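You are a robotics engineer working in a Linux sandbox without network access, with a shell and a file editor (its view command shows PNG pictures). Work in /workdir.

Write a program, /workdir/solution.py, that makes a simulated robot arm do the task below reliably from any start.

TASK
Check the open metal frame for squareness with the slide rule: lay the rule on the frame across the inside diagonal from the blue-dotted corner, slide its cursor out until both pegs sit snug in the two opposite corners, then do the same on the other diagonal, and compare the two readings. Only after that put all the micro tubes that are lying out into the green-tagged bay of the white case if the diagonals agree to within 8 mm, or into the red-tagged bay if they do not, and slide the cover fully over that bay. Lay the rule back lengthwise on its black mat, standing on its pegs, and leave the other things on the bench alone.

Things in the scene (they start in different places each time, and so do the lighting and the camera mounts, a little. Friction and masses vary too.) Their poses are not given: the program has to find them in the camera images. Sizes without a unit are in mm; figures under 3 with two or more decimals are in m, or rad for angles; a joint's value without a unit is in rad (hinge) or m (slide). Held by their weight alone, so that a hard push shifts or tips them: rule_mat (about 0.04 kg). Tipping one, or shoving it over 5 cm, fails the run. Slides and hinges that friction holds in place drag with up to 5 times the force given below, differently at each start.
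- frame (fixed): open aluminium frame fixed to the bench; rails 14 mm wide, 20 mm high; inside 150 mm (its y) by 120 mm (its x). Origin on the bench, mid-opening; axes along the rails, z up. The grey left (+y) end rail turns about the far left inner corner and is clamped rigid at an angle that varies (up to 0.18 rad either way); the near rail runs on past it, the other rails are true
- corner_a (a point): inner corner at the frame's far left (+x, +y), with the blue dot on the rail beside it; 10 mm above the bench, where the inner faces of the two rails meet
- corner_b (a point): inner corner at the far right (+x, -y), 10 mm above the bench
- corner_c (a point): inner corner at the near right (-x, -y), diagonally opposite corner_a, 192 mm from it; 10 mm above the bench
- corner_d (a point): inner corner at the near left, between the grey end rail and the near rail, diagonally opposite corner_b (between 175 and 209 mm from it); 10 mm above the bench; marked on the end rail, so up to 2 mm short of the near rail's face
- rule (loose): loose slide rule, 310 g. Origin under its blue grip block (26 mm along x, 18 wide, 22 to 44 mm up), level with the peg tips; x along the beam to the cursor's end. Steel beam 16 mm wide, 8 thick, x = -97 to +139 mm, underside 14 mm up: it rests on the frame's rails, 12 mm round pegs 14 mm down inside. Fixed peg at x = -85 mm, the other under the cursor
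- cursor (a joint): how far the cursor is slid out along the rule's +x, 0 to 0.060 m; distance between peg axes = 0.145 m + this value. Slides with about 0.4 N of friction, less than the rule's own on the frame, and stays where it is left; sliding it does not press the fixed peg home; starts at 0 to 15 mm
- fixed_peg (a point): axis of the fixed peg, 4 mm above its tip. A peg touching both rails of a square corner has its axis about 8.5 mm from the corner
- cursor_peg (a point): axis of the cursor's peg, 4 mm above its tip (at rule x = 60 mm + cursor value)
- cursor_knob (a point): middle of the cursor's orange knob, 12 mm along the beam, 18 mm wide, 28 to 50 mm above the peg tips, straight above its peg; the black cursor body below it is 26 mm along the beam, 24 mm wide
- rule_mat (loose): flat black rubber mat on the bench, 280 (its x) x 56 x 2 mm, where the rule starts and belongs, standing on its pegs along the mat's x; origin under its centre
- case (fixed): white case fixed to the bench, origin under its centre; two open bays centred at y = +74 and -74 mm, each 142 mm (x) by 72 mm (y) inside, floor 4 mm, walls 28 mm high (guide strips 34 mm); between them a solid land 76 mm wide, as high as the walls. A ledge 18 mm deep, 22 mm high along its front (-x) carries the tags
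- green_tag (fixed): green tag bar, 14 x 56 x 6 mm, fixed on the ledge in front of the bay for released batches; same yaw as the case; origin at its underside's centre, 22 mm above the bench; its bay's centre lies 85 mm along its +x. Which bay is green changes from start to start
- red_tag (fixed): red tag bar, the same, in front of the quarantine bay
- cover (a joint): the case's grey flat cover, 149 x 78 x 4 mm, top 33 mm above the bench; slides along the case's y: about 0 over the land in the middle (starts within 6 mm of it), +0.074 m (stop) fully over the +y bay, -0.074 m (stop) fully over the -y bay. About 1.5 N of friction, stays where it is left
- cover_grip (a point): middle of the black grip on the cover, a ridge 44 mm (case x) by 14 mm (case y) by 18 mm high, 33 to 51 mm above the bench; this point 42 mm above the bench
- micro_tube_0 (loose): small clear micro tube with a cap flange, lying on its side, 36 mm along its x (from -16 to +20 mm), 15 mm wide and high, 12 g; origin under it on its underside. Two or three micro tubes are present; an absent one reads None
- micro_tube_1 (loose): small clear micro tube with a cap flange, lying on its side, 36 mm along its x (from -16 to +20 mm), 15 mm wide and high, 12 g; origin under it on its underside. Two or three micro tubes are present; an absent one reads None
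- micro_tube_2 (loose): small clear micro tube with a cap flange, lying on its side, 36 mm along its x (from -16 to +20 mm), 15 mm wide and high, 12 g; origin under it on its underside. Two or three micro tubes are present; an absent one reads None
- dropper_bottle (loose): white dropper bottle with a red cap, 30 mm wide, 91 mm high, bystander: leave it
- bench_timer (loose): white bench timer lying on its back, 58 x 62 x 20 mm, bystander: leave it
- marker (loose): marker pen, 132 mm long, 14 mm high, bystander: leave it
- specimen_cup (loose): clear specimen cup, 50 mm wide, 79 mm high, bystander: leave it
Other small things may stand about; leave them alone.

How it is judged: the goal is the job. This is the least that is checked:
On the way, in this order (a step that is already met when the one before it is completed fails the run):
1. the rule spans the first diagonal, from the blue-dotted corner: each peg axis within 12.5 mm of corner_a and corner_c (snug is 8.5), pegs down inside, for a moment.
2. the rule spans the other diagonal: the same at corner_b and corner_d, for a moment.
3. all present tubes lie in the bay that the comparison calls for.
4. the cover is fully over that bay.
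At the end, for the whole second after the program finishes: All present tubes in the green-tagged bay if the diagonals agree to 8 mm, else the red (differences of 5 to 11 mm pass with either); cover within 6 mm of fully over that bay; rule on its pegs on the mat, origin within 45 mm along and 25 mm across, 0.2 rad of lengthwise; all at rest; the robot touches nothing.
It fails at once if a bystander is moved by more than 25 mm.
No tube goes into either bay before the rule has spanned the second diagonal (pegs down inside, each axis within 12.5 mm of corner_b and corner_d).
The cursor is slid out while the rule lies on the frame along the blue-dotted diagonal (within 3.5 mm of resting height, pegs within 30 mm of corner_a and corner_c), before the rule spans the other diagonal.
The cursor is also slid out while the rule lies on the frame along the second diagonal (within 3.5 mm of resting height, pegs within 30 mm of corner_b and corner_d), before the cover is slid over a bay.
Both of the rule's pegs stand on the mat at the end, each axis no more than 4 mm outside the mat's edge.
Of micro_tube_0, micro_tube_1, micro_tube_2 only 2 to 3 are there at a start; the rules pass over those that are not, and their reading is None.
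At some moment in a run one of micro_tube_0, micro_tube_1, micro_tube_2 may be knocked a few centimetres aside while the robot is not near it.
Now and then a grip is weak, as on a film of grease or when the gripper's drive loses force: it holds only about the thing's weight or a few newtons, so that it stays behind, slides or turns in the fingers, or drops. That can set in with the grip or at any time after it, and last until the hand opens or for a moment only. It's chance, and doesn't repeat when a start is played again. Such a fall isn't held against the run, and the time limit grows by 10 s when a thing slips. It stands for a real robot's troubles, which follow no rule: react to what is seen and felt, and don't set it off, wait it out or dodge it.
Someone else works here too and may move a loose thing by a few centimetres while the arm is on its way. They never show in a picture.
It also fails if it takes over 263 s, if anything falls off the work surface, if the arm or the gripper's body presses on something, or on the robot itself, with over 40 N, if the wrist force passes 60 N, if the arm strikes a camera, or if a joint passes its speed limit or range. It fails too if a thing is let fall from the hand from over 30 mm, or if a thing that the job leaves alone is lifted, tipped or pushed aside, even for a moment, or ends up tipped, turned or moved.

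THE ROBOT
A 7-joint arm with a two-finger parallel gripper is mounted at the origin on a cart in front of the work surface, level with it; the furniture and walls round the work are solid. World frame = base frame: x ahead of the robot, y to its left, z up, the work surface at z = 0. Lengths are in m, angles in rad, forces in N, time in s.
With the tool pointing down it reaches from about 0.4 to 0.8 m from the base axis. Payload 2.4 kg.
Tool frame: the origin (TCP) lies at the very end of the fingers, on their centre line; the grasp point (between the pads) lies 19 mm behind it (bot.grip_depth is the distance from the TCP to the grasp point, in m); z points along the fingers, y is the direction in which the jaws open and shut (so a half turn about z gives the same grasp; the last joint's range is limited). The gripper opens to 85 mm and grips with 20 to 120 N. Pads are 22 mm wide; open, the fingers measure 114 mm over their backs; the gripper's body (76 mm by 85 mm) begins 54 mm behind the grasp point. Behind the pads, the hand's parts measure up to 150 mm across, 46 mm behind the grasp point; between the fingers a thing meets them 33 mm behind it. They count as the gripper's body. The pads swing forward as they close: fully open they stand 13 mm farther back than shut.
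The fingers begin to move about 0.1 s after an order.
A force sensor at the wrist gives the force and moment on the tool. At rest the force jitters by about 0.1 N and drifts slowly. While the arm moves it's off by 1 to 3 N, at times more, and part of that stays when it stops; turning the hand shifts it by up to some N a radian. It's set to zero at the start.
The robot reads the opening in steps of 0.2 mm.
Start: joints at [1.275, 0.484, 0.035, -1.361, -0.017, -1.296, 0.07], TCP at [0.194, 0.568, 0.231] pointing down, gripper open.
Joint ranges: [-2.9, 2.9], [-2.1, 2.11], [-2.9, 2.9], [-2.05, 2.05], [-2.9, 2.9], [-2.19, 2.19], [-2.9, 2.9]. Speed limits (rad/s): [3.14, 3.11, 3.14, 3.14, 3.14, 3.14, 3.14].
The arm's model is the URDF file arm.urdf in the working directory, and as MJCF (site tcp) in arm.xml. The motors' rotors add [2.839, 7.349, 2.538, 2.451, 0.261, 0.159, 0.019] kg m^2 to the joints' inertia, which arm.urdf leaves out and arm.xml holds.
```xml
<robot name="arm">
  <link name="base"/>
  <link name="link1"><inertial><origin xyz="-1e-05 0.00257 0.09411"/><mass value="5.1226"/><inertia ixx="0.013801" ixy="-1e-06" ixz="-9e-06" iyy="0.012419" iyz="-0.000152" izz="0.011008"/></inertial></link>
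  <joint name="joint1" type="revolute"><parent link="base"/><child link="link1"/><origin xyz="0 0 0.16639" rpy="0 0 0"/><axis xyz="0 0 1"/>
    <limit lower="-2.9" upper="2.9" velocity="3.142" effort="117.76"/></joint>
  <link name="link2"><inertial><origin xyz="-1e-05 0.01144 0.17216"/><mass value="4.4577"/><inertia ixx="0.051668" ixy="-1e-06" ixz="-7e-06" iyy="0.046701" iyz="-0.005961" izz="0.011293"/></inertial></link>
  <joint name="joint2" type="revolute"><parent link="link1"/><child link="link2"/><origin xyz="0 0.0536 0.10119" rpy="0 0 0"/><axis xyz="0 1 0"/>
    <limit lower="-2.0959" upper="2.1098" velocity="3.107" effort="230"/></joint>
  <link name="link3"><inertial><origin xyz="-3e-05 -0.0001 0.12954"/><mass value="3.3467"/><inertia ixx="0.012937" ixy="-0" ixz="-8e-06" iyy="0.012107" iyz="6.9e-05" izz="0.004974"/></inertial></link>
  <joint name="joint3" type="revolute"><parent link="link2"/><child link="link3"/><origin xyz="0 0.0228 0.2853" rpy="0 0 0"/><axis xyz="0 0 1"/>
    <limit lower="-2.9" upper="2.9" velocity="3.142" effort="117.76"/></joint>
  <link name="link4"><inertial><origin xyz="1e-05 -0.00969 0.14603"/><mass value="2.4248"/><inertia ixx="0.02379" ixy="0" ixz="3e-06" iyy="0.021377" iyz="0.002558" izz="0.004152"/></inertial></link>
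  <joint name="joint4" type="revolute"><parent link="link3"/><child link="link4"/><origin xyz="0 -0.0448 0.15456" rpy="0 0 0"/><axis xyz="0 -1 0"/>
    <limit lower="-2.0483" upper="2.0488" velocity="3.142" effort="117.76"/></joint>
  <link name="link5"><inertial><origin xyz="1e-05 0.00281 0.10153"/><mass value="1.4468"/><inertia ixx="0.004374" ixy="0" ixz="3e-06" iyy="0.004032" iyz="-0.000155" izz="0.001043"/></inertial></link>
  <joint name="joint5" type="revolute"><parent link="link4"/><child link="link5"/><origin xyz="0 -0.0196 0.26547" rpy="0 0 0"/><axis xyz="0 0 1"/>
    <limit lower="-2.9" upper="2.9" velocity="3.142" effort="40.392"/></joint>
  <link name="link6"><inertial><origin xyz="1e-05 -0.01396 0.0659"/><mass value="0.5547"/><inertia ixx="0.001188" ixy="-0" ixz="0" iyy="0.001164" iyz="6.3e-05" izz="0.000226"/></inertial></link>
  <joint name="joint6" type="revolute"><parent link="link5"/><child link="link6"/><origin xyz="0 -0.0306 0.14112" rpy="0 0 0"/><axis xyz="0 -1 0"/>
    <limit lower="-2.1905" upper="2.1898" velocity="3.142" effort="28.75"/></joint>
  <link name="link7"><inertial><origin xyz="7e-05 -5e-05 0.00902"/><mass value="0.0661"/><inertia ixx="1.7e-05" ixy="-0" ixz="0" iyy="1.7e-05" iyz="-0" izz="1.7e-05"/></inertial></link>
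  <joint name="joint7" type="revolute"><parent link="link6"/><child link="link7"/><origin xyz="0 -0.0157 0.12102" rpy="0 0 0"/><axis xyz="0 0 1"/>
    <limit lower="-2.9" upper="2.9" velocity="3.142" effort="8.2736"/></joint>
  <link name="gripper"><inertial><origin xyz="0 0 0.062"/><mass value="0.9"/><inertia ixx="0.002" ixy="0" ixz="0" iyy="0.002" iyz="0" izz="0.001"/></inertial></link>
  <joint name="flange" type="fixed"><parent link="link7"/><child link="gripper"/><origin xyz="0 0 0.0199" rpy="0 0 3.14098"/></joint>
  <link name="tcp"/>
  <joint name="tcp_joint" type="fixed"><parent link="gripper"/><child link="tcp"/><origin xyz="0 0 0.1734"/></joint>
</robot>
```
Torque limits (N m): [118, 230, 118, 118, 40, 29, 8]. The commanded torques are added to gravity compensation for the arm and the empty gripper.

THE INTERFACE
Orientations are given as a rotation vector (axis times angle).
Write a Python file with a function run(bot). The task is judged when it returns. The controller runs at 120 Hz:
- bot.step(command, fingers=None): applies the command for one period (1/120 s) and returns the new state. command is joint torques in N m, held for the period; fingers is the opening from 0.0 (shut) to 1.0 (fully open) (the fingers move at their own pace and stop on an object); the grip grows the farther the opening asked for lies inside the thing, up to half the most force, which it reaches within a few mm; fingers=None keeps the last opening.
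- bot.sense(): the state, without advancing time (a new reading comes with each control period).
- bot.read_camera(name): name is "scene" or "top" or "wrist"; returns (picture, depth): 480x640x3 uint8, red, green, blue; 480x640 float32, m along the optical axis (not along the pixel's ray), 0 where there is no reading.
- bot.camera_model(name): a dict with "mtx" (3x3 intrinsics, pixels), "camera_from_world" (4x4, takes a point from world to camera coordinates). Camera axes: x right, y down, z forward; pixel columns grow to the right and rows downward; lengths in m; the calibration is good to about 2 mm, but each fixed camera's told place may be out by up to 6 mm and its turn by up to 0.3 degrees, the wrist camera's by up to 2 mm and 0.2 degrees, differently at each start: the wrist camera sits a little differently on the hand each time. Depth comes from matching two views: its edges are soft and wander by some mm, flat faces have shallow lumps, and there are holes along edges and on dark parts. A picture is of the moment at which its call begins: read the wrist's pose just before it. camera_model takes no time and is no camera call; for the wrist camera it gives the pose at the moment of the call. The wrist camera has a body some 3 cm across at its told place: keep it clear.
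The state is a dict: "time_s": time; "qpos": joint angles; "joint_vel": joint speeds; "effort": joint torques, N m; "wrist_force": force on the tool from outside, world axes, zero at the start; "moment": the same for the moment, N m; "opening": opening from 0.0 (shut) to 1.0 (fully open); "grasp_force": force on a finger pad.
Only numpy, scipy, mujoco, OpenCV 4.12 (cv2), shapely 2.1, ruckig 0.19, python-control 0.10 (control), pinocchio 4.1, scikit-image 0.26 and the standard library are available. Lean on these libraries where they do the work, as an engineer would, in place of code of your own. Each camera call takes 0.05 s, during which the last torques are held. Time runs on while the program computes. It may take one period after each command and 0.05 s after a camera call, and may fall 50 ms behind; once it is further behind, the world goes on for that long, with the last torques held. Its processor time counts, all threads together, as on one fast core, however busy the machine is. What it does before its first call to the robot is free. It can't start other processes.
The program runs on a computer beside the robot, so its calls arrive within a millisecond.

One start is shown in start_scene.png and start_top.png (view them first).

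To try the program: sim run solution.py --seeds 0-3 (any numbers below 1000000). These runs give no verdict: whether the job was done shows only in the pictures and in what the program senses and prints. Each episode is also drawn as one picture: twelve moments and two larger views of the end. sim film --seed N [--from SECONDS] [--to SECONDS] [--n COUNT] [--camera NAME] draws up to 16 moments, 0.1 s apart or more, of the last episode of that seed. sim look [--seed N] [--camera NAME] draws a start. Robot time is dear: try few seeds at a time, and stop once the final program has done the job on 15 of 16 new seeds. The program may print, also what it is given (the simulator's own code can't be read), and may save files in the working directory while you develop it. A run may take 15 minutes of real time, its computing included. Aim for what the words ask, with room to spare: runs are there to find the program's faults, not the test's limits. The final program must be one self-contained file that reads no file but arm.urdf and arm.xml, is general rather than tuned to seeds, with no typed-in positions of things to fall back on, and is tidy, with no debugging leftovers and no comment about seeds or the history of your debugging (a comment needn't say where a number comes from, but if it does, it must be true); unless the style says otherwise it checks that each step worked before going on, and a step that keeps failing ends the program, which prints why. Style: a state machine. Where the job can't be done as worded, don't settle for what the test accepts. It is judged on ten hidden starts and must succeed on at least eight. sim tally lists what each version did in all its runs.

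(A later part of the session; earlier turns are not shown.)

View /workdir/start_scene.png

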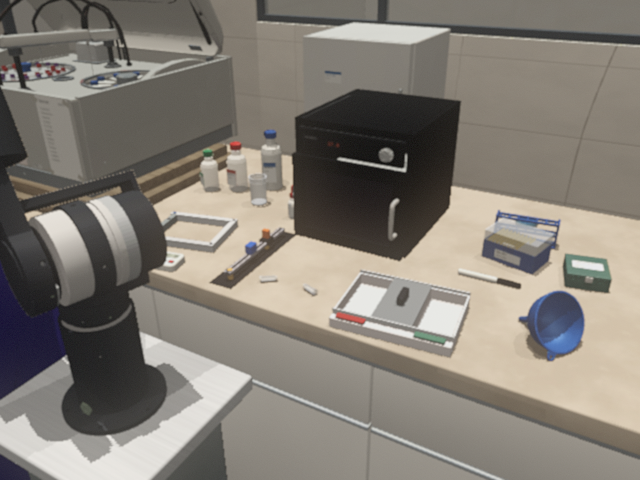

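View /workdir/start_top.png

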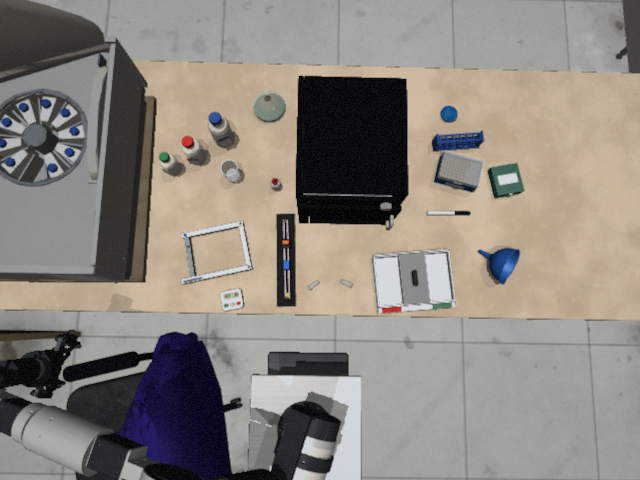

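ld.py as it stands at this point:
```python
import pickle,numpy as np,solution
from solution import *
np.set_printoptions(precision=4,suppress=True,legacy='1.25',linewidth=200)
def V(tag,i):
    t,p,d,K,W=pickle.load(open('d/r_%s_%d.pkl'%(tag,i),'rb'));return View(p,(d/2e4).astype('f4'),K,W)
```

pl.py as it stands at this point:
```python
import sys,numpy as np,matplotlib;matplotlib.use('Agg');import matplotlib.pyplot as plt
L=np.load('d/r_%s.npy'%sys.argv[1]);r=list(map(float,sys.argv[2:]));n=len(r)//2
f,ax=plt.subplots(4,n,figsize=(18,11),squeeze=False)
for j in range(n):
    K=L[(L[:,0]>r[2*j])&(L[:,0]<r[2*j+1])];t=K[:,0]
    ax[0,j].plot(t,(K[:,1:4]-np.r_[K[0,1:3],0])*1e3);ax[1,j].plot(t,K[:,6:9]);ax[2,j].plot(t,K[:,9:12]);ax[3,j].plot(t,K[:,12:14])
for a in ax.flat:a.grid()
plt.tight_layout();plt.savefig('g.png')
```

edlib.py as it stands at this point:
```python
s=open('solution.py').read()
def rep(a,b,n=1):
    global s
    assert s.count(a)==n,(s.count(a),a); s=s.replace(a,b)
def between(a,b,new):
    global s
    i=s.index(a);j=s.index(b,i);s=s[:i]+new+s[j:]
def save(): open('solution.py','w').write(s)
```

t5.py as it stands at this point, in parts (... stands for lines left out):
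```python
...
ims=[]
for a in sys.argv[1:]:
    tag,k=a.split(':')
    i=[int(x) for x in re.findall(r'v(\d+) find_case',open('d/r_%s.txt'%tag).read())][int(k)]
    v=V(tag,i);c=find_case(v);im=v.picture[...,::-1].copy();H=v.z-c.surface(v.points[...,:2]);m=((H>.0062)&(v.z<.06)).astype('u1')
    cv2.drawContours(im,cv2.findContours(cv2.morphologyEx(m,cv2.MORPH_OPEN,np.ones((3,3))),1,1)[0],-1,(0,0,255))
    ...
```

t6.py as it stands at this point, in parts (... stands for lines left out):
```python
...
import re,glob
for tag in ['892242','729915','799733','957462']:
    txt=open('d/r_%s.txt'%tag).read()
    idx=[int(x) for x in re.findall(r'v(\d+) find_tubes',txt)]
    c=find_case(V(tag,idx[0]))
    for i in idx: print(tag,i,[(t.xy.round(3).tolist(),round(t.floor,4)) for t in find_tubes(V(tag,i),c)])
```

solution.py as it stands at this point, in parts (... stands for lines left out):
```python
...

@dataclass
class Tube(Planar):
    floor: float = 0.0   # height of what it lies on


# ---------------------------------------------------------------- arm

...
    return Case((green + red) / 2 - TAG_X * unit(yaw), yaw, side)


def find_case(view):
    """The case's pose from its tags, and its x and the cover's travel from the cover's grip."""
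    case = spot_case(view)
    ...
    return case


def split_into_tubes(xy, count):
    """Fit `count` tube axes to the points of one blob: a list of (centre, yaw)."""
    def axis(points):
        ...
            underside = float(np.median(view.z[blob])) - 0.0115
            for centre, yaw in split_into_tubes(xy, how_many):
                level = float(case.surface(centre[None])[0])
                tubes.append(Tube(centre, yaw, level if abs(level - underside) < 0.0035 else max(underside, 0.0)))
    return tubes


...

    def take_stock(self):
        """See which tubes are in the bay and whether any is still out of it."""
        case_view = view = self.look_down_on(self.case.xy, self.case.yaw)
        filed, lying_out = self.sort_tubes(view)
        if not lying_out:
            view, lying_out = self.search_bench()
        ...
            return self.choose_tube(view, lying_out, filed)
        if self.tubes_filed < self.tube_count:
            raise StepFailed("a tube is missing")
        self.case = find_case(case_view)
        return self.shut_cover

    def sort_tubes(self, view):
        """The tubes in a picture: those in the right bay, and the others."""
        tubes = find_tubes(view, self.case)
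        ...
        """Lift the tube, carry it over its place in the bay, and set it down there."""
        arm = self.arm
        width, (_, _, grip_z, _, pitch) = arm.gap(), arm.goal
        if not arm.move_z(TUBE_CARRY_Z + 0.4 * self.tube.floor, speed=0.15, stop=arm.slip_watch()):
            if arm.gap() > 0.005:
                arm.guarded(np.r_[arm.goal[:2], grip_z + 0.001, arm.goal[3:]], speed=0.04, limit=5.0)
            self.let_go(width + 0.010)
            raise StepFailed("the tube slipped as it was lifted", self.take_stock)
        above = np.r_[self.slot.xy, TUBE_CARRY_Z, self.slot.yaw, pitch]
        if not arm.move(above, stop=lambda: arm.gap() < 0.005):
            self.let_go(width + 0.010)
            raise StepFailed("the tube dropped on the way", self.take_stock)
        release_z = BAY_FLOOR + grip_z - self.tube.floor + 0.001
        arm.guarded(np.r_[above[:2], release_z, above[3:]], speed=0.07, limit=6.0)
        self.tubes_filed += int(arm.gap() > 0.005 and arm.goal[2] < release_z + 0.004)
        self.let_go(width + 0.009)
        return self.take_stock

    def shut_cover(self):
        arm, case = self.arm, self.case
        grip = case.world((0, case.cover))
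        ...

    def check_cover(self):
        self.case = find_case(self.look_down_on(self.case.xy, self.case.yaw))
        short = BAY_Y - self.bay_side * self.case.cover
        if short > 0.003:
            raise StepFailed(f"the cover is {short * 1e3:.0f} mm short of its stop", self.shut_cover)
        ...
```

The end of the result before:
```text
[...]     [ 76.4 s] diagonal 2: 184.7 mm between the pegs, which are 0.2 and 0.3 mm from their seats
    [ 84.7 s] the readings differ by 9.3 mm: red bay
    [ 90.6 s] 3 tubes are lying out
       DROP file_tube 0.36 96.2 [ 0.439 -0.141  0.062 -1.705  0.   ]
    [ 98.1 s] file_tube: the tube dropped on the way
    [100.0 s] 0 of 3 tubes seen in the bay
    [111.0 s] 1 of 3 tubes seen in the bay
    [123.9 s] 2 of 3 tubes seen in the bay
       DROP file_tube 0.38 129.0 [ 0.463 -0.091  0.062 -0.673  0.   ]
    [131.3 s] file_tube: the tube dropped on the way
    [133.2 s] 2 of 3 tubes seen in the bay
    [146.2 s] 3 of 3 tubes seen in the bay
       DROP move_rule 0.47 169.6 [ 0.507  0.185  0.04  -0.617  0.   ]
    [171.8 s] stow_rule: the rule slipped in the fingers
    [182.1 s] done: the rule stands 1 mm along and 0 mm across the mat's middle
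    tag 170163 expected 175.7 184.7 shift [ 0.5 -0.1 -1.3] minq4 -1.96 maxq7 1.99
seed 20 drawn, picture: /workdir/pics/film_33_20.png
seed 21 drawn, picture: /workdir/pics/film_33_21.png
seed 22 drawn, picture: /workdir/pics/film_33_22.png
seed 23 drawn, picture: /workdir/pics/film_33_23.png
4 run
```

```bash
cd /workdir; sed -n '/3 tubes are lying/,$p' d/r_735012.txt | head -24| cut -c1-250; tail -12 d/r_948509.txt; head -14 d/r_310068.txt; python t5.py 735012:0 >/dev/null; cat > t8.py <<'E'
from ld import *
import sys
ims=[V(*a.split(':')).picture[...,::-1] for a in sys.argv[1:]]
while len(ims)%3: ims.append(ims[0]*0)
cv2.imwrite('m.png',np.vstack([np.hstack(ims[i:i+3]) for i in range(0,len(ims),3)]))
E
python pl.py 735012 103 113 132 140; grep -o "^[0-9.]* v[0-9]* find_tubes" d/r_735012.txt | tr '\n' ' '
```

View /workdir/g.png

```text
SAY 3 tubes are lying out
72.8 v21 find_tubes [Tube(xy=array([ 0.4192, -0.1235]), yaw=1.0852, floor=0.0), Tube(xy=array([ 0.4691, -0.0614]), yaw=2.1866, floor=0.0), Tube(xy=array([ 0.4223, -0.0123]), yaw=1.3322, floor=0.0)]
SAY file_tube: the tube dropped on the way
81.3 v22 find_tubes [Tube(xy=array([ 0.4178, -0.1276]), yaw=1.1721, floor=0.0), Tube(xy=array([ 0.4272, -0.1644]), yaw=2.2913, floor=0.0)]
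SAY 0 of 3 tubes seen in the bay
83.0 v23 find_tubes [Tube(xy=array([ 0.4271, -0.1617]), yaw=2.2538, floor=0.0), Tube(xy=array([ 0.4185, -0.1248]), yaw=1.0821, floor=0.0)]
92.3 v24 find_tubes [Tube(xy=array([ 0.4184, -0.1253]), yaw=1.0908, floor=0.0), Tube(xy=array([ 0.3898, -0.3982]), yaw=1.5105, floor=0.004)]
SAY 1 of 3 tubes seen in the bay
94.7 v25 find_tubes [Tube(xy=array([ 0.4174, -0.1242]), yaw=1.0649, floor=0.0), Tube(xy=array([ 0.4202, -0.0127]), yaw=1.3254, floor=0.0)]
SAY file_tube: the tube dropped on the way
102.6 v26 find_tubes [Tube(xy=array([ 0.4282, -0.2572]), yaw=1.9265, floor=0.0245), Tube(xy=array([ 0.3895, -0.3978]), yaw=1.5142, floor=0.004)]
SAY 1 of 3 tubes seen in the bay
104.2 v27 find_tubes [Tube(xy=array([ 0.4281, -0.2568]), yaw=1.9855, floor=0.0295)]
110.8 v28 find_tubes []
112.6 v29 find_tubes [Tube(xy=array([ 0.422 , -0.0117]), yaw=1.3323, floor=0.0)]
SAY 0 of 3 tubes seen in the bay
114.8 v30 find_tubes [Tube(xy=array([ 0.4203, -0.0116]), yaw=1.3243, floor=0.0)]
SAY file_tube: the tube dropped on the way
123.5 v31 find_tubes [Tube(xy=array([ 0.4037, -0.2623]), yaw=2.1941, floor=0.004)]
SAY 0 of 3 tubes seen in the bay
124.8 v32 find_tubes [Tube(xy=array([ 0.4034, -0.2615]), yaw=2.1515, floor=0.004)]
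SAY pick_tube: no firm grip on the tube
128.9 v33 find_tubes [Tube(xy=array([ 0.4032, -0.2615]), yaw=2.1420, floor=0.004)]
SAY pick_tube: no firm grip on the tube
132.5 v35 find_rule (Rule(xy=array([0.4835, 0.1227]), yaw=-0.5297, z=-0.0236, pitch=0.0671, cursor=0.0008), True)
SAY fetch_rule: the rule has fallen on its side
133.0 v36 find_rule (Rule(xy=array([0.4834, 0.1227]), yaw=-0.5284, z=-0.0236, pitch=0.0687, cursor=0.0007), True)
SAY fetch_rule: the rule has fallen on its side
133.5 v37 find_rule (Rule(xy=array([0.4835, 0.1225]), yaw=-0.5280, z=-0.0237, pitch=0.0646, cursor=0.0008), True)
SAY fetch_rule: the rule has fallen on its side
134.0 v38 find_rule (Rule(xy=array([0.4834, 0.1226]), yaw=-0.5278, z=-0.0236, pitch=0.0668, cursor=0.0007), True)
SAY fetch_rule: the rule has fallen on its side
134.5 v39 find_rule (Rule(xy=array([0.4833, 0.1226]), yaw=-0.5280, z=-0.0237, pitch=0.0688, cursor=0.0008), True)
SAY fetch_rule: the rule has fallen on its side
SAY giving up, because fetch_rule failed 5 times
shift [-0.0009 -0.0003 -0.001 ] frame Frame(xy=array([0.5292, 0.2799]), yaw=-0.2057, skew=0.1433)0.4 v0 spot_frame Frame(xy=array([0.505, 0.265]), yaw=-1.1102e-16, skew=0.0)
0.6 v0 find_mat Planar(xy=array([0.4641, 0.0598]), yaw=-0.0508)
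3.9 v2 find_frame Frame(xy=array([0.5034, 0.2727]), yaw=0.0089, skew=-0.1799)
6.0 v3 find_frame Frame(xy=array([0.5047, 0.273 ]), yaw=0.0101, skew=-0.1798)
8.0 v4 find_rule (Rule(xy=array([0.4675, 0.0612]), yaw=-0.0206, z=0.0010, pitch=0.0, cursor=0.0120), True)
11.1 v5 find_rule (Rule(xy=array([0.4692, 0.0606]), yaw=-0.0196, z=0.0257, pitch=0.0, cursor=0.0118), True)
   inhand True (array([-0.0002, -0.    , -0.0142]), 0.0) goal [ 0.4695  0.0612  0.04   -0.0206  0.    ]
SAY lay_rule: the rule slipped in the fingers
14.7 v6 find_rule (Rule(xy=array([0.4688, 0.0638]), yaw=-0.0047, z=0.0010, pitch=0.0, cursor=0.0099), True)
17.8 v7 find_rule (Rule(xy=array([0.4704, 0.0633]), yaw=-0.0029, z=0.0257, pitch=0.0, cursor=0.0102), True)
   inhand True (array([-0.0003, -0.    , -0.0142]), 0.0) goal [ 0.4708  0.0638  0.04   -0.0047  0.    ]
21.2 v8 find_rule (Rule(xy=array([0.5082, 0.2763]), yaw=0.9163, z=0.0273, pitch=0.0, cursor=0.0102), True)
   inhand True (array([-0.0001, -0.    , -0.0139]), 0.0) goal [0.508  0.2766 0.0412 0.9121 0.    ]
   press 22.7+1.1 True pose [ 0.5033  0.2713  0.0218  0.9124 -0.0052] F [5.  5.2 1.7]
71.3 v20 find_tubes 72.8 v21 find_tubes 81.3 v22 find_tubes 83.0 v23 find_tubes 92.3 v24 find_tubes 94.7 v25 find_tubes 102.6 v26 find_tubes 104.2 v27 find_tubes 110.8 v28 find_tubes 112.6 v29 find_tubes 114.8 v30 find_tubes 123.5 v31 find_tubes 124.8 v32 find_tubes 128.9 v33 find_tubes 132.8 v34 find_tubes 140.1 v35 find_tubes 141.9 v36 find_tubes 142.8 v37 find_tubes 145.0 v38 find_tubes 146.8 v39 find_tubes 147.7 v40 find_tubes 149.9 v41 find_tubes 151.8 v42 find_tubes 152.7 v43 find_tubes 154.9 v44 find_tubes 156.7 v45 find_tubes 157.6 v46 find_tubes 159.8 v47 find_tubes 161.6 v48 find_tubes 162.5 v49 find_tubes
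```

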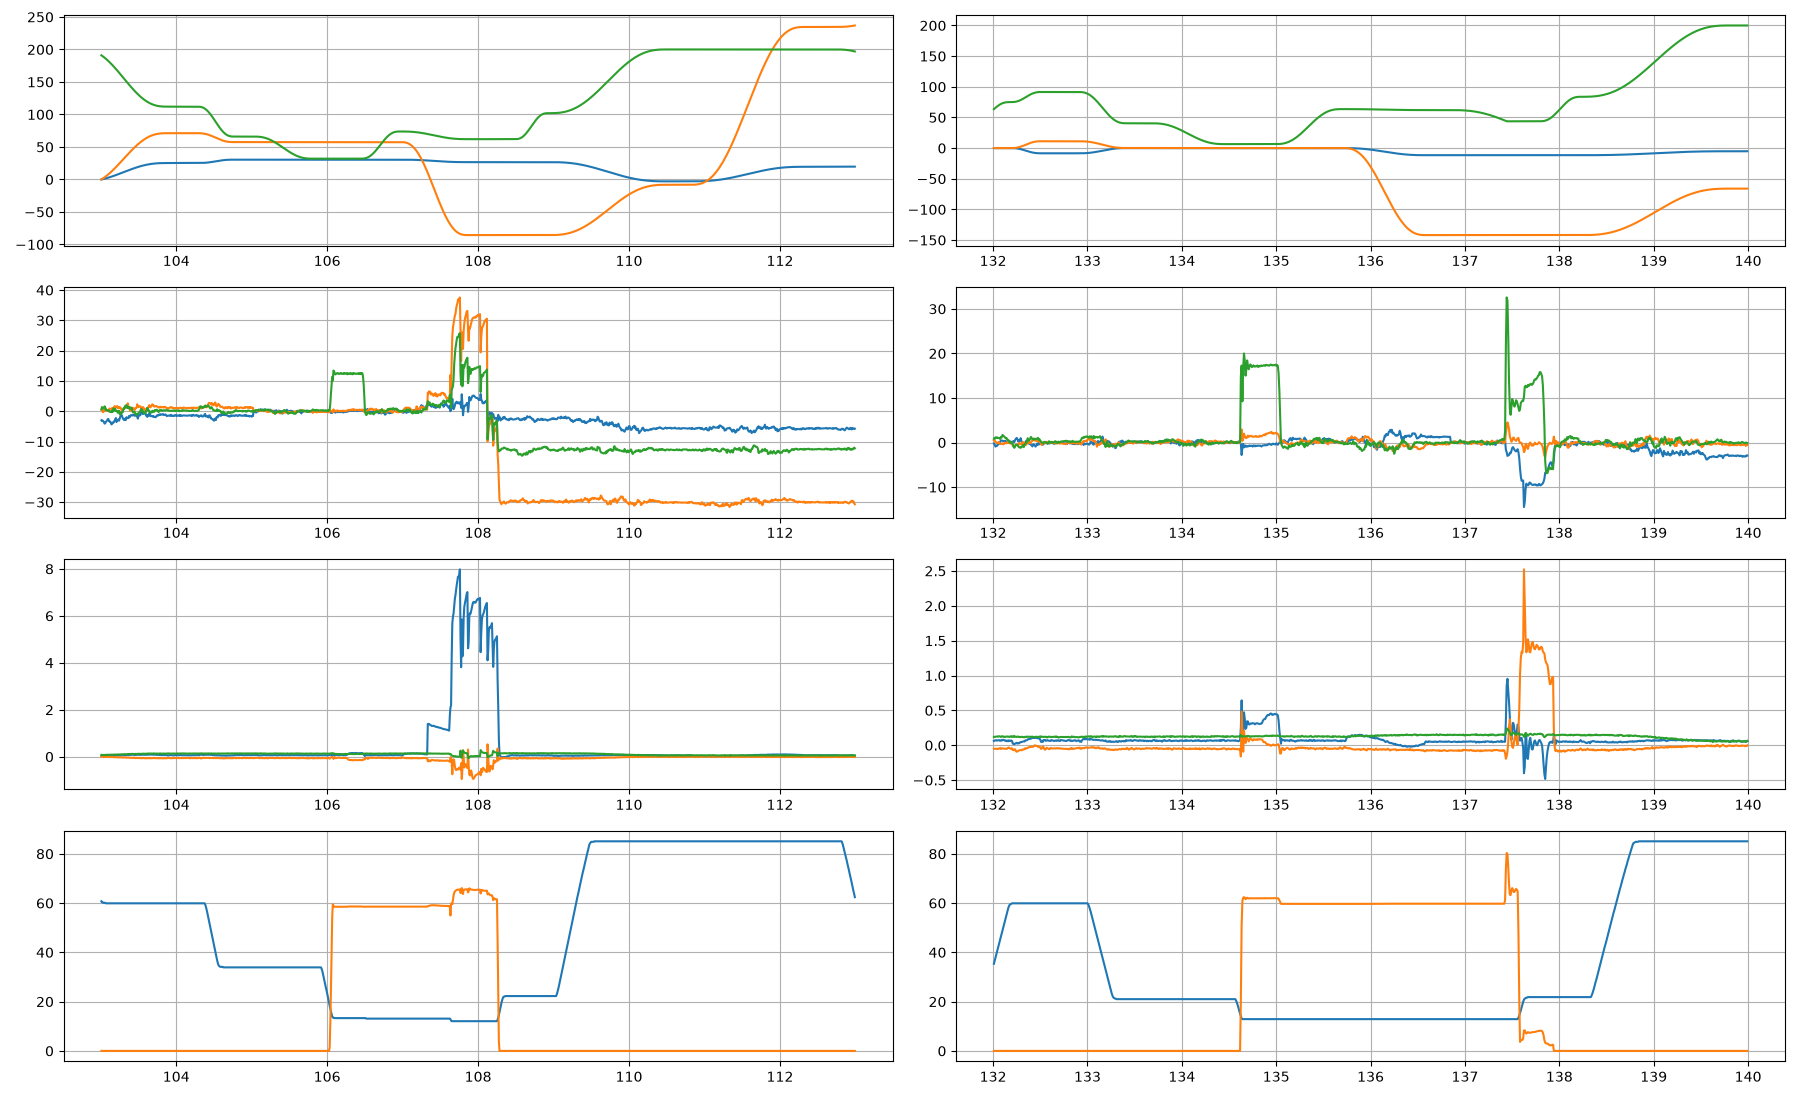

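```bash
cd /workdir; cat > ed.py <<'E'
from edlib import *
between("def find_case","def split_into_tubes",'''def find_cover_grip(view, case):
    """Middle of the black grip on the cover, in the case's axes."""
    high = abs(view.z - 0.050) < 0.005
    x, y = case.local(view.points[high][:, :2]).T
    grip = (abs(x) < 0.035) & (abs(y) < BAY_Y + 0.015)
    if grip.sum() < 100:
        raise StepFailed("the cover's grip is not in view")
    value = view.hsv[high][:, 2]
    grip &= value < 1.6 * np.median(value[grip]) + 12
    return np.percentile(x[grip], (3, 97)).mean(), np.percentile(y[grip], (5, 95)).mean()


def find_case(view):
    """The case's pose from its tags, with its x and the cover's travel from the cover's grip."""
    case = spot_case(view)
    x, case.cover = find_cover_grip(view, case)
    case.xy = case.world((x, 0))
    return case


''')
rep('''        case_view = view = self.look_down_on(self.case.xy, self.case.yaw)
''','''        view = self.look_at_case()
        if abs(self.case.cover) > 0.011:
            raise StepFailed("the cover has been pushed over a bay", self.centre_cover)
''')
rep("        self.case = find_case(case_view)\n","")
rep("    def sort_tubes(self",'''    def look_at_case(self):
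        view = self.look_down_on(self.case.xy, self.case.yaw)
        _, self.case.cover = find_cover_grip(view, self.case)
        return view

    def sort_tubes(self''')
between("    def shut_cover","        short = BAY_Y",'''    def slide_cover(self, target, resume):
        """Slide the cover by its grip to `target`, or as far as its stop."""
        arm, case = self.arm, self.case
        grip = case.world((0, case.cover))
        self.travel(grip, 0.10, case.yaw, LEAN)
        self.reach_in(np.r_[grip, COVER_TOP + 0.0055, case.yaw, LEAN], 0.034, "the cover's grip", resume)
        arm.tare()
        if arm.grip(0.009, 0.017):
            way = math.copysign(1, target - case.cover) * unit(case.yaw + math.pi / 2)
            if arm.press(18 * way, down=0.0, travel=abs(target - case.cover), speed=0.025):
                arm.press(6 * way, down=0.0)
        self.let_go(0.034)
        return resume

    def centre_cover(self):
        return self.slide_cover(0.0, self.take_stock)

    def shut_cover(self):
        return self.slide_cover(self.bay_side * (BAY_Y + 0.01), self.check_cover)

    def check_cover(self):
        self.look_at_case()
''')
rep('''        if not arm.move_z(TUBE_CARRY_Z + 0.4 * self.tube.floor, speed=0.15, stop=arm.slip_watch()):
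''','''        carry_z = TUBE_CARRY_Z if self.tube.flat else TUBE_CARRY_Z + 0.03   # a propped tube hangs lower
        if not arm.move_z(carry_z, speed=0.15, stop=arm.slip_watch()):
''')
between("        above = np.r_[self.slot.xy, TUBE_CARRY_Z","        release_z =",'''        above, force = np.r_[self.slot.xy, carry_z, self.slot.yaw, pitch], arm.force()
        if not arm.move(above, stop=lambda: arm.gap() < 0.005 or np.linalg.norm(arm.force() - force) > 22):
            self.let_go(width + 0.010)
            raise StepFailed("the tube dropped or caught on something on the way", self.take_stock)
''')
rep("    floor: float = 0.0   # height of what it lies on\n","    floor: float = 0.0   # height of what it lies on\n    flat: bool = True    # False if it is propped on an edge\n")
rep("                tubes.append(Tube(centre, yaw, level if abs(level - underside) < 0.0035 else max(underside, 0.0)))\n",
"                flat = abs(level - underside) < 0.0035\n                tubes.append(Tube(centre, yaw, level if flat else max(underside, 0.0), flat))\n")
rep("speed=0.07, limit=6.0)","speed=0.06, limit=5.0)")
save()
E
python ed.py; cat > t9.py <<'E'
from ld import *
import re,glob
for f in glob.glob('d/r_*.txt'):
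    tag=f[4:10];txt=open(f).read()
    idx=[int(x) for x in re.findall(r'v(\d+) find_case',txt)]
    if not idx: continue
    c=find_case(V(tag,idx[0]));print(tag,c,[np.round(find_cover_grip(V(tag,i),c),4) for i in idx])
    print([round(t.floor,3) for i in map(int,re.findall(r'v(\d+) find_tubes',txt)[:14]) for t in find_tubes(V(tag,i),c) if not t.flat])
E
python t9.py; cat > push_tail.py <<'E'
# dev only: shove the cover most of the way over a bay after the first tube
_ts=Job.take_stock
def take_stock(self):
    if not hasattr(self,'_x'):
        self._x=1; self.slide_cover(self.bay_side*0.05,None)
    return _ts(self)
Job.take_stock=take_stock
E
rm d/r_*; (cat solution.py dev_tail.py push_tail.py; echo "WHO=('file_tube',)"; cat drop_tail.py) > drop.py; sim run drop.py --seeds 22
```

```bash
cd /workdir; sed -n '/^class Job/,$p' solution.py; awk 'length>120' solution.py; python -m pyflakes solution.py
```

```text
seed 22: ran (151.84 s)
  peaks (forces smoothed over 0.04 s; joint_speed as a share of its limit): {'wrist_N': 20.62, 'joint_speed': 0.71}
  printed:
    [ 29.7 s] diagonal 1: 173.8 mm between the pegs, which are 0.8 and 0.4 mm from their seats
    [ 56.8 s] diagonal 2: 164.1 mm between the pegs, which are 0.3 and 0.1 mm from their seats
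    [ 63.5 s] the readings differ by 9.8 mm: red bay
    [ 69.3 s] 3 tubes are lying out
       DROP file_tube 0.9 75.5 [ 0.396 -0.366  0.062 -1.552  0.   ]
    [ 77.4 s] file_tube: the tube dropped or caught on something on the way
    [ 85.7 s] take_stock: the cover has been pushed over a bay
    [ 93.1 s] 1 of 3 tubes seen in the bay
    [107.1 s] 2 of 3 tubes seen in the bay
       DROP file_tube 0.76 113.9 [ 0.451 -0.311  0.062 -1.66   0.   ]
    [116.1 s] file_tube: the tube dropped or caught on something on the way
    [120.7 s] 3 of 3 tubes seen in the bay
    [150.5 s] done: the rule stands 0 mm along and 1 mm across the mat's middle
    tag 735012 expected 174.6 164.5 shift [-0.  -0.4 -1.8] minq4 -1.90 maxq7 1.66
seed 22 drawn, picture: /workdir/pics/film_34_22.png
1 run
Traceback (most recent call last):
  File "/workdir/t9.py", line 7, in <module>
    c=find_case(V(tag,idx[0]));print(tag,c,[np.round(find_cover_grip(V(tag,i),c),4) for i in idx])
                                                     ~~~~~~~~~~~~~~~^^^^^^^^^^^^
  File "/workdir/solution.py", line 574, in find_cover_grip
    raise StepFailed("the cover's grip is not in view")
solution.StepFailed: the cover's grip is not in view
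```

```text
class Job:
    """The state machine. Each state checks its own outcome and returns the next state."""

    DIAGONALS = (("c", "a"), ("d", "b"))   # corners for the fixed peg and the cursor's peg
    MAX_FAILURES = 5

    def __init__(self, bot):
        self.bot = bot
        self.arm = Arm(bot)
        self.camera_shift = np.zeros(3)   # correction to the wrist camera's place, in hand axes
        self.furniture = None             # points on everything tall round the work
        self.view = None                  # the latest close picture of the rule
        self.frame = self.rule = self.mat = self.case = None
        self.in_hand = None               # the held rule's origin in hand axes, and its pitch there
        self.readings = []
        self.bay_side = None
        self.tube_count = self.tubes_filed = 0
        self.tube = self.tube_pose = self.slot = None
        self.cover_shut = False

    def run(self):
        state, failures = self.survey, Counter()
        while state is not None:
            try:
                state = state()
            except StepFailed as failure:
                step = state.__name__, len(self.readings), self.tubes_filed
                failures[step] += 1
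                self.say(f"{step[0]}: {failure}")
                if failures[step] >= self.MAX_FAILURES:
                    self.say(f"giving up, because {step[0]} failed {failures[step]} times")
                    return
                state = failure.resume or state

    # ------------------------------------------------------------ helpers

    def say(self, text):
        print(f"[{self.arm.state['time_s']:5.1f} s] {text}")

    def look(self, camera="wrist"):
        self.arm.wait(0.2)
        model = self.bot.camera_model(camera)
        world_from_camera = np.linalg.inv(model["camera_from_world"])
        if camera == "wrist":
            world_from_camera[:3, 3] += attitude(*self.arm.goal[3:]) @ self.camera_shift
        view = View(*self.bot.read_camera(camera), model["mtx"], world_from_camera)
        self.arm.wait(0.05)
        return view

    def travel(self, xy, z, yaw, pitch=0.0):
        """Go somewhere with an empty hand, rising clear of the things on the bench first."""
        if self.arm.goal[2] < 0.07:
            self.arm.move_z(0.075)
        self.arm.move((*xy, z, yaw, pitch))

    def look_down_on(self, xy, yaw=0.0):
        self.arm.set_gap(JAW_SPAN, wait=False)
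        self.travel(xy - 0.035 * unit(yaw), SURVEY_Z, yaw)
        return self.look()

    def let_go(self, gap):
        self.arm.set_gap(gap)
        self.arm.move_z(self.arm.goal[2] + 0.04)

    def reach_in(self, pose, gap, what, resume=None):
        """Bring the open fingers down round something, feeling for obstacles."""
        self.arm.set_gap(gap, wait=False)
        self.arm.move(np.r_[pose[:2], pose[2] + 0.034, pose[3:]])
        if not self.arm.guarded(pose):
            self.arm.move_z(pose[2] + 0.045)
            raise StepFailed(f"the fingers met something on the way down to {what}", resume)

    def locate_rule(self):
        """Look at the rule from right above its block, following it if it has been moved."""
        for _ in range(4):
            aim = self.rule
            self.arm.set_gap(0.06, wait=False)
            self.travel(aim.world((0.012, 0)), CLOSE_LOOK_Z, aim.yaw)
            try:
                self.view = self.look()
                self.rule, whole = find_rule(self.view)
            except StepFailed:
                self.rule, whole = find_rule(self.look_down_on(aim.xy, aim.yaw))
                continue
            if whole and np.linalg.norm(self.rule.xy - aim.xy) < 0.015 and abs(self.rule.yaw - aim.yaw) < 0.15:
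                if self.rule.z < -0.008:
                    raise StepFailed("the rule has fallen on its side")
                return self.rule
        raise StepFailed("no clear view of the rule")

    def hand_for_rule(self, xy, z, yaw):
        """Hand pose that puts the held rule, level, at the given place."""
        offset, pitch = self.in_hand
        return np.r_[np.r_[xy, z] - attitude(yaw, -pitch) @ offset, yaw, -pitch]

    def rule_is_held(self):
        """Measure how the rule sits in the fingers; False if the grip is weak or it has slid far."""
        hand = self.arm.goal
        try:
            rule, _ = find_rule(self.look(), hand[2] + self.in_hand[0][2])
        except StepFailed:
            return False
        offset = (rule.point(0) - hand[:3]) @ attitude(*hand[3:])
        pitch = rule.pitch - hand[4]
        self.in_hand = offset * (1, 0, 1), pitch
        return (self.arm.state["grasp_force"] > FIRM_GRIP and self.arm.gap() > 0.013
                and abs(offset[0]) < 0.008 and offset[2] > -0.03 and abs(pitch) < 0.1)

    def abandon_rule(self, why):
        """Lower the rule until it is supported, if it is still between the fingers, and let go."""
        arm = self.arm
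        self.rule = Rule(arm.goal[:2].copy(), arm.goal[3])
        if arm.gap() > 0.008:
            arm.guarded(np.r_[arm.goal[:2], BLOCK_GRIP_Z - 0.002, arm.goal[3:]], speed=0.03, limit=5.0)
        self.let_go(0.034)
        raise StepFailed(why, self.fetch_rule)

    def move_rule(self, xy, z, yaw, speed):
        """Bring the held rule to a place, allowing for small slips on the way."""
        for _ in range(4):
            pose = self.hand_for_rule(xy, z, yaw)
            arrived = self.arm.move(pose, speed, self.arm.slip_watch())
            if self.arm.state["grasp_force"] < FIRM_GRIP or not self.rule_is_held():
                break
            if arrived and abs(self.hand_for_rule(xy, z, yaw) - pose).max() < 0.0015:
                return
            self.arm.move(self.hand_for_rule(self.arm.goal[:2], z, self.arm.goal[3]), 0.05)
        self.abandon_rule("the rule slipped in the fingers")

    def carry_rule(self, xy, z, yaw):
        """Carry the rule over a place and lower it to just above height z there."""
        self.move_rule(xy, RULE_CARRY_Z, yaw, 0.13)
        if not self.arm.guarded(self.hand_for_rule(xy, z + 0.0015, yaw), speed=0.04, limit=6.0):
            self.abandon_rule("the rule met something on the way down")
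        self.arm.tare()

    def seats(self):
        """The seats of the fixed peg and the cursor's peg on the diagonal now being measured."""
        return [self.frame.seat(corner) for corner in self.DIAGONALS[len(self.readings)]]

    def slack(self):
        """How much shorter the rule's span is than the diagonal now being measured."""
        (home, _), (far_seat, _) = self.seats()
        return np.linalg.norm(far_seat - home) - (CURSOR_PEG_X - FIXED_PEG_X + self.rule.cursor)

    def take_knob(self, resume):
        rule = self.rule
        self.reach_in(np.r_[rule.point(CURSOR_PEG_X + rule.cursor, KNOB_GRIP_Z), rule.yaw, LEAN],
                      0.034, "the knob", resume)
        self.arm.tare()
        if not self.arm.grip(0.013, 0.021):
            self.let_go(0.034)
            raise StepFailed("no firm grip on the knob", resume)
        self.arm.press((0, 0), down=KNOB_LOAD)

    def slide_knob(self, distance):
        arm, slipping = self.arm, self.arm.slip_watch()
        arm.move(arm.goal + np.r_[distance * unit(self.rule.yaw), 0, 0, 0], 0.025,
                 stop=lambda: slipping() or np.linalg.norm(arm.force()[:2]) > 10, down=KNOB_LOAD)

    # ------------------------------------------------------------ states: finding things

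    def survey(self):
        top = self.look("top")
        self.frame = spot_frame(top, self.arm.tick)
        self.rule = spot_rule(top)
        self.mat = find_mat(top, self.rule, self.arm.tick)
        self.case = spot_case(top)
        points = np.vstack([v.points[::3, ::3][v.seen[::3, ::3]] for v in (top, self.look("scene"))])
        self.furniture = points[(points[:, 0] > 0.4) & (points[:, 0] < 0.8) & (points[:, 2] > 0.08)]
        return self.swing_in

    def swing_in(self):
        """Draw the hand in before crossing the bench's edge, clear of the machines standing there."""
        heading = 0.75 * bearing(self.arm.goal)
        self.arm.move((*0.45 * unit(heading), self.arm.goal[2], heading, 0), speed=0.4)
        return self.map_frame

    def map_frame(self):
        """Measure the frame from two hand headings; their disagreement calibrates the wrist camera."""
        yaws, fits = (0.9, -0.9), []
        for yaw in yaws:
            view = self.look_down_on(self.frame.xy, yaw)
            self.camera_shift[2] -= view.bench_height()
            view.z -= view.bench_height()
            self.frame = find_frame(view, self.frame, self.arm.tick)
            fits.append(self.frame)
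        shift = np.linalg.solve(turn(yaws[0]) - turn(yaws[1]), fits[1].xy - fits[0].xy)
        if np.linalg.norm(shift) > 0.008 or abs(fits[0].yaw - fits[1].yaw) > 0.02:
            raise StepFailed("the two views of the frame disagree")
        self.camera_shift[:2] += shift
        self.frame = Frame(fits[0].xy + turn(yaws[0]) @ shift,
                           np.mean([f.yaw for f in fits]), np.mean([f.skew for f in fits]))
        return self.fetch_rule

    # ------------------------------------------------------------ states: measuring a diagonal

    def fetch_rule(self):
        """Take the rule by its block, as low down as the things beside it allow, and lift it."""
        arm, rule, gap = self.arm, self.locate_rule(), 0.034
        if not self.cover_shut and self.slack() < 0.006:
            raise StepFailed("the cursor is too far out for this diagonal", self.slide_in)
        points = standing_near(self.view, rule.xy, 0.0)
        x, y = abs(rule.local(points[:, :2])).T
        below = points[(x < PAD_WIDTH / 2 + 0.003) & (y > gap / 2 - 0.002) & (y < gap / 2 + FINGER_THICKNESS + 0.003)]
        obstacle = np.percentile(below[:, 2], 90) if len(below) > 10 else 0.0
        height = max(BLOCK_GRIP_Z, min(obstacle + 0.004 - rule.z, 0.027))
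        self.reach_in(np.r_[rule.point(0, height), rule.yaw, rule.pitch], gap, "the rule's block")
        if not arm.grip(0.013, 0.021):
            self.let_go(gap)
            raise StepFailed("no firm grip on the rule's block")
        self.in_hand = np.array([0, 0, -height]), 0.0
        self.move_rule(rule.world((0.002, 0)), max(RULE_CARRY_Z, rule.z + 0.012), rule.yaw, 0.08)
        return self.stow_rule if self.cover_shut else self.lay_rule

    def lay_rule(self):
        """Lower the pegs into the frame and press the fixed peg home in its corner."""
        arm = self.arm
        (home, into_corner), (far_seat, _) = self.seats()
        yaw = bearing(far_seat - home)
        seated = home - FIXED_PEG_X * unit(yaw)
        self.carry_rule(seated + min(self.slack() / 2, 0.008) * unit(yaw), RULE_ON_FRAME_Z, yaw)
        pressed = arm.press(7 * unit(into_corner)) and arm.press(3 * unit(into_corner), down=5.0)
        self.let_go(0.034)
        self.rule = Rule(seated, yaw)
        if not pressed:
            raise StepFailed("the fixed peg did not come up against its corner", self.fetch_rule)
        return self.slide_out

    def slide_out(self):
        """Slide the cursor out until its peg is snug, bearing down so that the rule stays put."""
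        arm, rule = self.arm, self.locate_rule()
        (home, _), (far_seat, into_corner) = self.seats()
        fixed_peg, cursor_peg = rule.pegs()
        if np.linalg.norm(fixed_peg - home) > SNUG or abs(rule.z - RULE_ON_FRAME_Z) > 0.003 or rule.pitch:
            raise StepFailed("the rule does not lie with its fixed peg home", self.slide_in)
        self.take_knob(self.slide_out)
        self.slide_knob((far_seat - cursor_peg) @ unit(rule.yaw) - 0.0015)
        arm.press(7 * unit(into_corner), down=KNOB_LOAD, pivot=fixed_peg)
        arm.press(2 * unit(into_corner), down=3.0, pivot=fixed_peg)
        self.let_go(0.034)
        return self.take_reading

    def take_reading(self):
        rule = self.locate_rule()
        gaps = [np.linalg.norm(peg - seat) for peg, (seat, _) in zip(rule.pegs(), self.seats())]
        if max(gaps) > SNUG or abs(rule.z - RULE_ON_FRAME_Z) > 0.003:
            raise StepFailed(f"the pegs are {gaps[0] * 1e3:.1f} and {gaps[1] * 1e3:.1f} mm from their seats",
                             self.slide_out)
        self.readings.append(CURSOR_PEG_X - FIXED_PEG_X + rule.cursor)
        self.say(f"diagonal {len(self.readings)}: {self.readings[-1] * 1e3:.1f} mm between the pegs, "
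                 f"which are {gaps[0] * 1e3:.1f} and {gaps[1] * 1e3:.1f} mm from their seats")
        return self.slide_in

    def slide_in(self):
        """Run the cursor back, so that the rule lifts out freely and fits the next diagonal."""
        rule = self.locate_rule()
        if rule.cursor > 0.006:
            self.take_knob(self.slide_in)
            self.slide_knob(0.002 - rule.cursor)
            self.let_go(0.034)
            if self.locate_rule().cursor > 0.006:
                raise StepFailed("the cursor did not go back")
        return self.fetch_rule if len(self.readings) < 2 else self.compare

    def compare(self):
        difference = abs(self.readings[0] - self.readings[1])
        square = difference <= SQUARE_TOLERANCE
        self.bay_side = self.case.green_side if square else -self.case.green_side
        self.say(f"the readings differ by {difference * 1e3:.1f} mm: {'green' if square else 'red'} bay")
        return self.map_case

    # ------------------------------------------------------------ states: filing the tubes

    def map_case(self):
        """Measure the case, and count the tubes so that a lost one will be missed."""
        self.case = find_case(self.look_down_on(self.case.xy, self.case.yaw))
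        view, lying_out = self.search_bench()
        self.tube_count = min(max(len(lying_out), 2), 3)
        self.say(f"{len(lying_out)} tubes are lying out")
        return self.choose_tube(view, lying_out, []) if lying_out else self.take_stock

    def take_stock(self):
        """See which tubes are in the bay and whether any is still out of it."""
        view = self.look_at_case()
        if abs(self.case.cover) > 0.011:
            raise StepFailed("the cover has been pushed over a bay", self.centre_cover)
        filed, lying_out = self.sort_tubes(view)
        if not lying_out:
            view, lying_out = self.search_bench()
        self.tubes_filed = max(self.tubes_filed, len(filed))
        self.say(f"{len(filed)} of {self.tube_count} tubes seen in the bay")
        if lying_out:
            return self.choose_tube(view, lying_out, filed)
        if self.tubes_filed < self.tube_count:
            raise StepFailed("a tube is missing")
        return self.shut_cover

    def look_at_case(self):
        view = self.look_down_on(self.case.xy, self.case.yaw)
        _, self.case.cover = find_cover_grip(view, self.case)
        return view

    def sort_tubes(self, view):
        """The tubes in a picture: those in the right bay, and the others."""
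        tubes = find_tubes(view, self.case)
        return [[t for t in tubes if self.case.holds(t, self.bay_side) == inside] for inside in (True, False)]

    def search_bench(self):
        """Look for tubes between the case and the mat, then along the bench's edge: (view, tubes)."""
        for offset in ((0.0, 0.05), (-0.035, 0.11)):
            view = self.look_down_on((self.case.xy + self.mat.xy) / 2 + offset)
            _, lying_out = self.sort_tubes(view)
            if lying_out:
                break
        return view, lying_out

    def choose_tube(self, view, lying_out, filed):
        """Choose a free place in the bay, and the tube that is easiest to take."""
        taken = np.array([t.world((x, 0)) for t in filed for x in (-0.012, 0, 0.012)]).reshape(-1, 2)
        slots = [Planar(self.case.world((x, self.bay_side * (BAY_Y + 0.002))), self.case.yaw - math.pi / 2)
                 for x in (-0.038, -0.002, 0.034, -0.020, 0.016)]
        self.slot = max(slots, key=lambda s: abs(s.local(taken)[:, 1]).min(initial=0.031))
        plans = [(*self.plan_tube_grasp(view, t), t) for t in lying_out]
        _, self.tube_pose, _, self.tube = max(plans, key=lambda plan: plan[0])
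        return self.pick_tube

    def plan_tube_grasp(self, view, tube):
        """The roomiest way to take a tube: (merit, hand pose, finger gap)."""
        points = standing_near(view, tube.xy, tube.floor)[:, :2]
        points = points[np.any(abs(tube.local(points)) > (0.022, 0.0095), axis=1)]
        furniture = self.furniture[np.linalg.norm(self.furniture[:, :2] - tube.xy, axis=1) < 0.2]
        across = [(0.0, shift, gap, 0.1 * abs(shift) + 0.15 * (0.034 - gap))
                  for shift in (0, -0.006, 0.006) for gap in (0.034, 0.027, 0.021)]
        end_to_end = [(math.pi / 2, 0, 0.047, 0.007)]
        options = []
        for quarter, shift, gap, drawback in across + end_to_end:
            xy = tube.world((shift, 0))
            room = min(finger_room(points, Planar(xy, tube.yaw + quarter), gap), 0.004)
            for yaw in wrap(tube.yaw + quarter, math.pi) + np.array([-math.pi, 0, math.pi]):
                if not self.arm.wrist_can_turn_to(xy, yaw):
                    continue
                for pitch in (0.0, -0.2):
                    z = tube.floor + 0.0025 - PAD_WIDTH / 2 * pitch
                    camera = np.r_[xy, z] + attitude(yaw, pitch) @ (0.074, 0.011, 0.143)
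                    camera_room = np.linalg.norm(furniture - camera, axis=1).min(initial=0.04)
                    merit = room - drawback + camera_room + 0.01 * pitch - 0.0002 * abs(yaw - self.slot.yaw / 2)
                    options.append((merit, np.r_[xy, z, yaw, pitch], gap))
            self.arm.tick()
        return max(options, key=lambda option: option[0])

    def pick_tube(self):
        """Look at the tube again from close by, in case it has moved, and take it."""
        arm, pose = self.arm, self.tube_pose
        for _ in range(3):
            arm.set_gap(0.06, wait=False)
            self.travel(pose[:2] - 0.015 * unit(pose[3]), pose[2] + 0.085, *pose[3:])
            view = self.look()
            _, near = self.sort_tubes(view)
            if not near:
                raise StepFailed("the tube is no longer where it was seen", self.take_stock)
            self.tube = min(near, key=lambda t: np.linalg.norm(t.xy - self.tube.xy))
            aim = pose
            _, pose, gap = self.plan_tube_grasp(view, self.tube)
            if np.linalg.norm(pose[:2] - aim[:2]) < 0.012:
                break
        if abs(pose[3] - arm.goal[3]) > 0.3:
            arm.move(np.r_[pose[:2], arm.goal[2], pose[3:]])
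        self.reach_in(pose, gap, "the tube", self.take_stock)
        if not arm.grip(0.007, gap - 0.003):
            self.let_go(gap)
            raise StepFailed("no firm grip on the tube", self.pick_tube)
        return self.file_tube

    def file_tube(self):
        """Lift the tube, carry it over its place in the bay, and set it down there."""
        arm = self.arm
        width, (_, _, grip_z, _, pitch) = arm.gap(), arm.goal
        carry_z = TUBE_CARRY_Z if self.tube.flat else TUBE_CARRY_Z + 0.03   # a propped tube hangs lower
        if not arm.move_z(carry_z, speed=0.15, stop=arm.slip_watch()):
            if arm.gap() > 0.005:
                arm.guarded(np.r_[arm.goal[:2], grip_z + 0.001, arm.goal[3:]], speed=0.04, limit=5.0)
            self.let_go(width + 0.010)
            raise StepFailed("the tube slipped as it was lifted", self.take_stock)
        above, force = np.r_[self.slot.xy, carry_z, self.slot.yaw, pitch], arm.force()
        if not arm.move(above, stop=lambda: arm.gap() < 0.005 or np.linalg.norm(arm.force() - force) > 22):
            self.let_go(width + 0.010)
            raise StepFailed("the tube dropped or caught on something on the way", self.take_stock)
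        release_z = BAY_FLOOR + grip_z - self.tube.floor + 0.001
        arm.guarded(np.r_[above[:2], release_z, above[3:]], speed=0.06, limit=5.0)
        self.tubes_filed += int(arm.gap() > 0.005 and arm.goal[2] < release_z + 0.004)
        self.let_go(width + 0.009)
        return self.take_stock

    def slide_cover(self, target, resume):
        """Slide the cover by its grip to `target`, or as far as its stop."""
        arm, case = self.arm, self.case
        grip = case.world((0, case.cover))
        self.travel(grip, 0.10, case.yaw, LEAN)
        self.reach_in(np.r_[grip, COVER_TOP + 0.0055, case.yaw, LEAN], 0.034, "the cover's grip", resume)
        arm.tare()
        if arm.grip(0.009, 0.017):
            way = math.copysign(1, target - case.cover) * unit(case.yaw + math.pi / 2)
            if arm.press(18 * way, down=0.0, travel=abs(target - case.cover), speed=0.025):
                arm.press(6 * way, down=0.0)
        self.let_go(0.034)
        return resume

    def centre_cover(self):
        return self.slide_cover(0.0, self.take_stock)

    def shut_cover(self):
        return self.slide_cover(self.bay_side * (BAY_Y + 0.01), self.check_cover)

    def check_cover(self):
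        self.look_at_case()
        short = BAY_Y - self.bay_side * self.case.cover
        if short > 0.003:
            raise StepFailed(f"the cover is {short * 1e3:.0f} mm short of its stop", self.shut_cover)
        self.cover_shut = True
        return self.find_place_for_rule

    # ------------------------------------------------------------ states: putting the rule back

    def find_place_for_rule(self):
        self.mat = find_mat(self.look_down_on(self.mat.xy, self.mat.yaw), self.mat, self.arm.tick)
        return self.fetch_rule

    def stow_rule(self):
        self.carry_rule(self.mat.xy, MAT_TOP, self.mat.yaw)
        self.arm.press((0, 0), down=4.5)
        self.let_go(0.034)
        self.rule = Rule(self.mat.xy, self.mat.yaw)
        return self.check_rule_stowed

    def check_rule_stowed(self):
        view = self.look_down_on(self.mat.xy, self.mat.yaw)
        self.mat = find_mat(view, self.mat, self.arm.tick)
        self.rule, _ = find_rule(view)
        along, across = abs(self.mat.local(self.rule.xy))
        if (along > 0.025 or across > 0.012 or abs(wrap(self.rule.yaw - self.mat.yaw)) > 0.1
                or abs(self.rule.z - MAT_TOP) > 0.005):
            raise StepFailed("the rule does not stand on the middle of its mat", self.fetch_rule)
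        self.say(f"done: the rule stands {along * 1e3:.0f} mm along and {across * 1e3:.0f} mm across the mat's middle")
        return None


def run(bot):
    cv2.setNumThreads(1)
    Job(bot).run()
```

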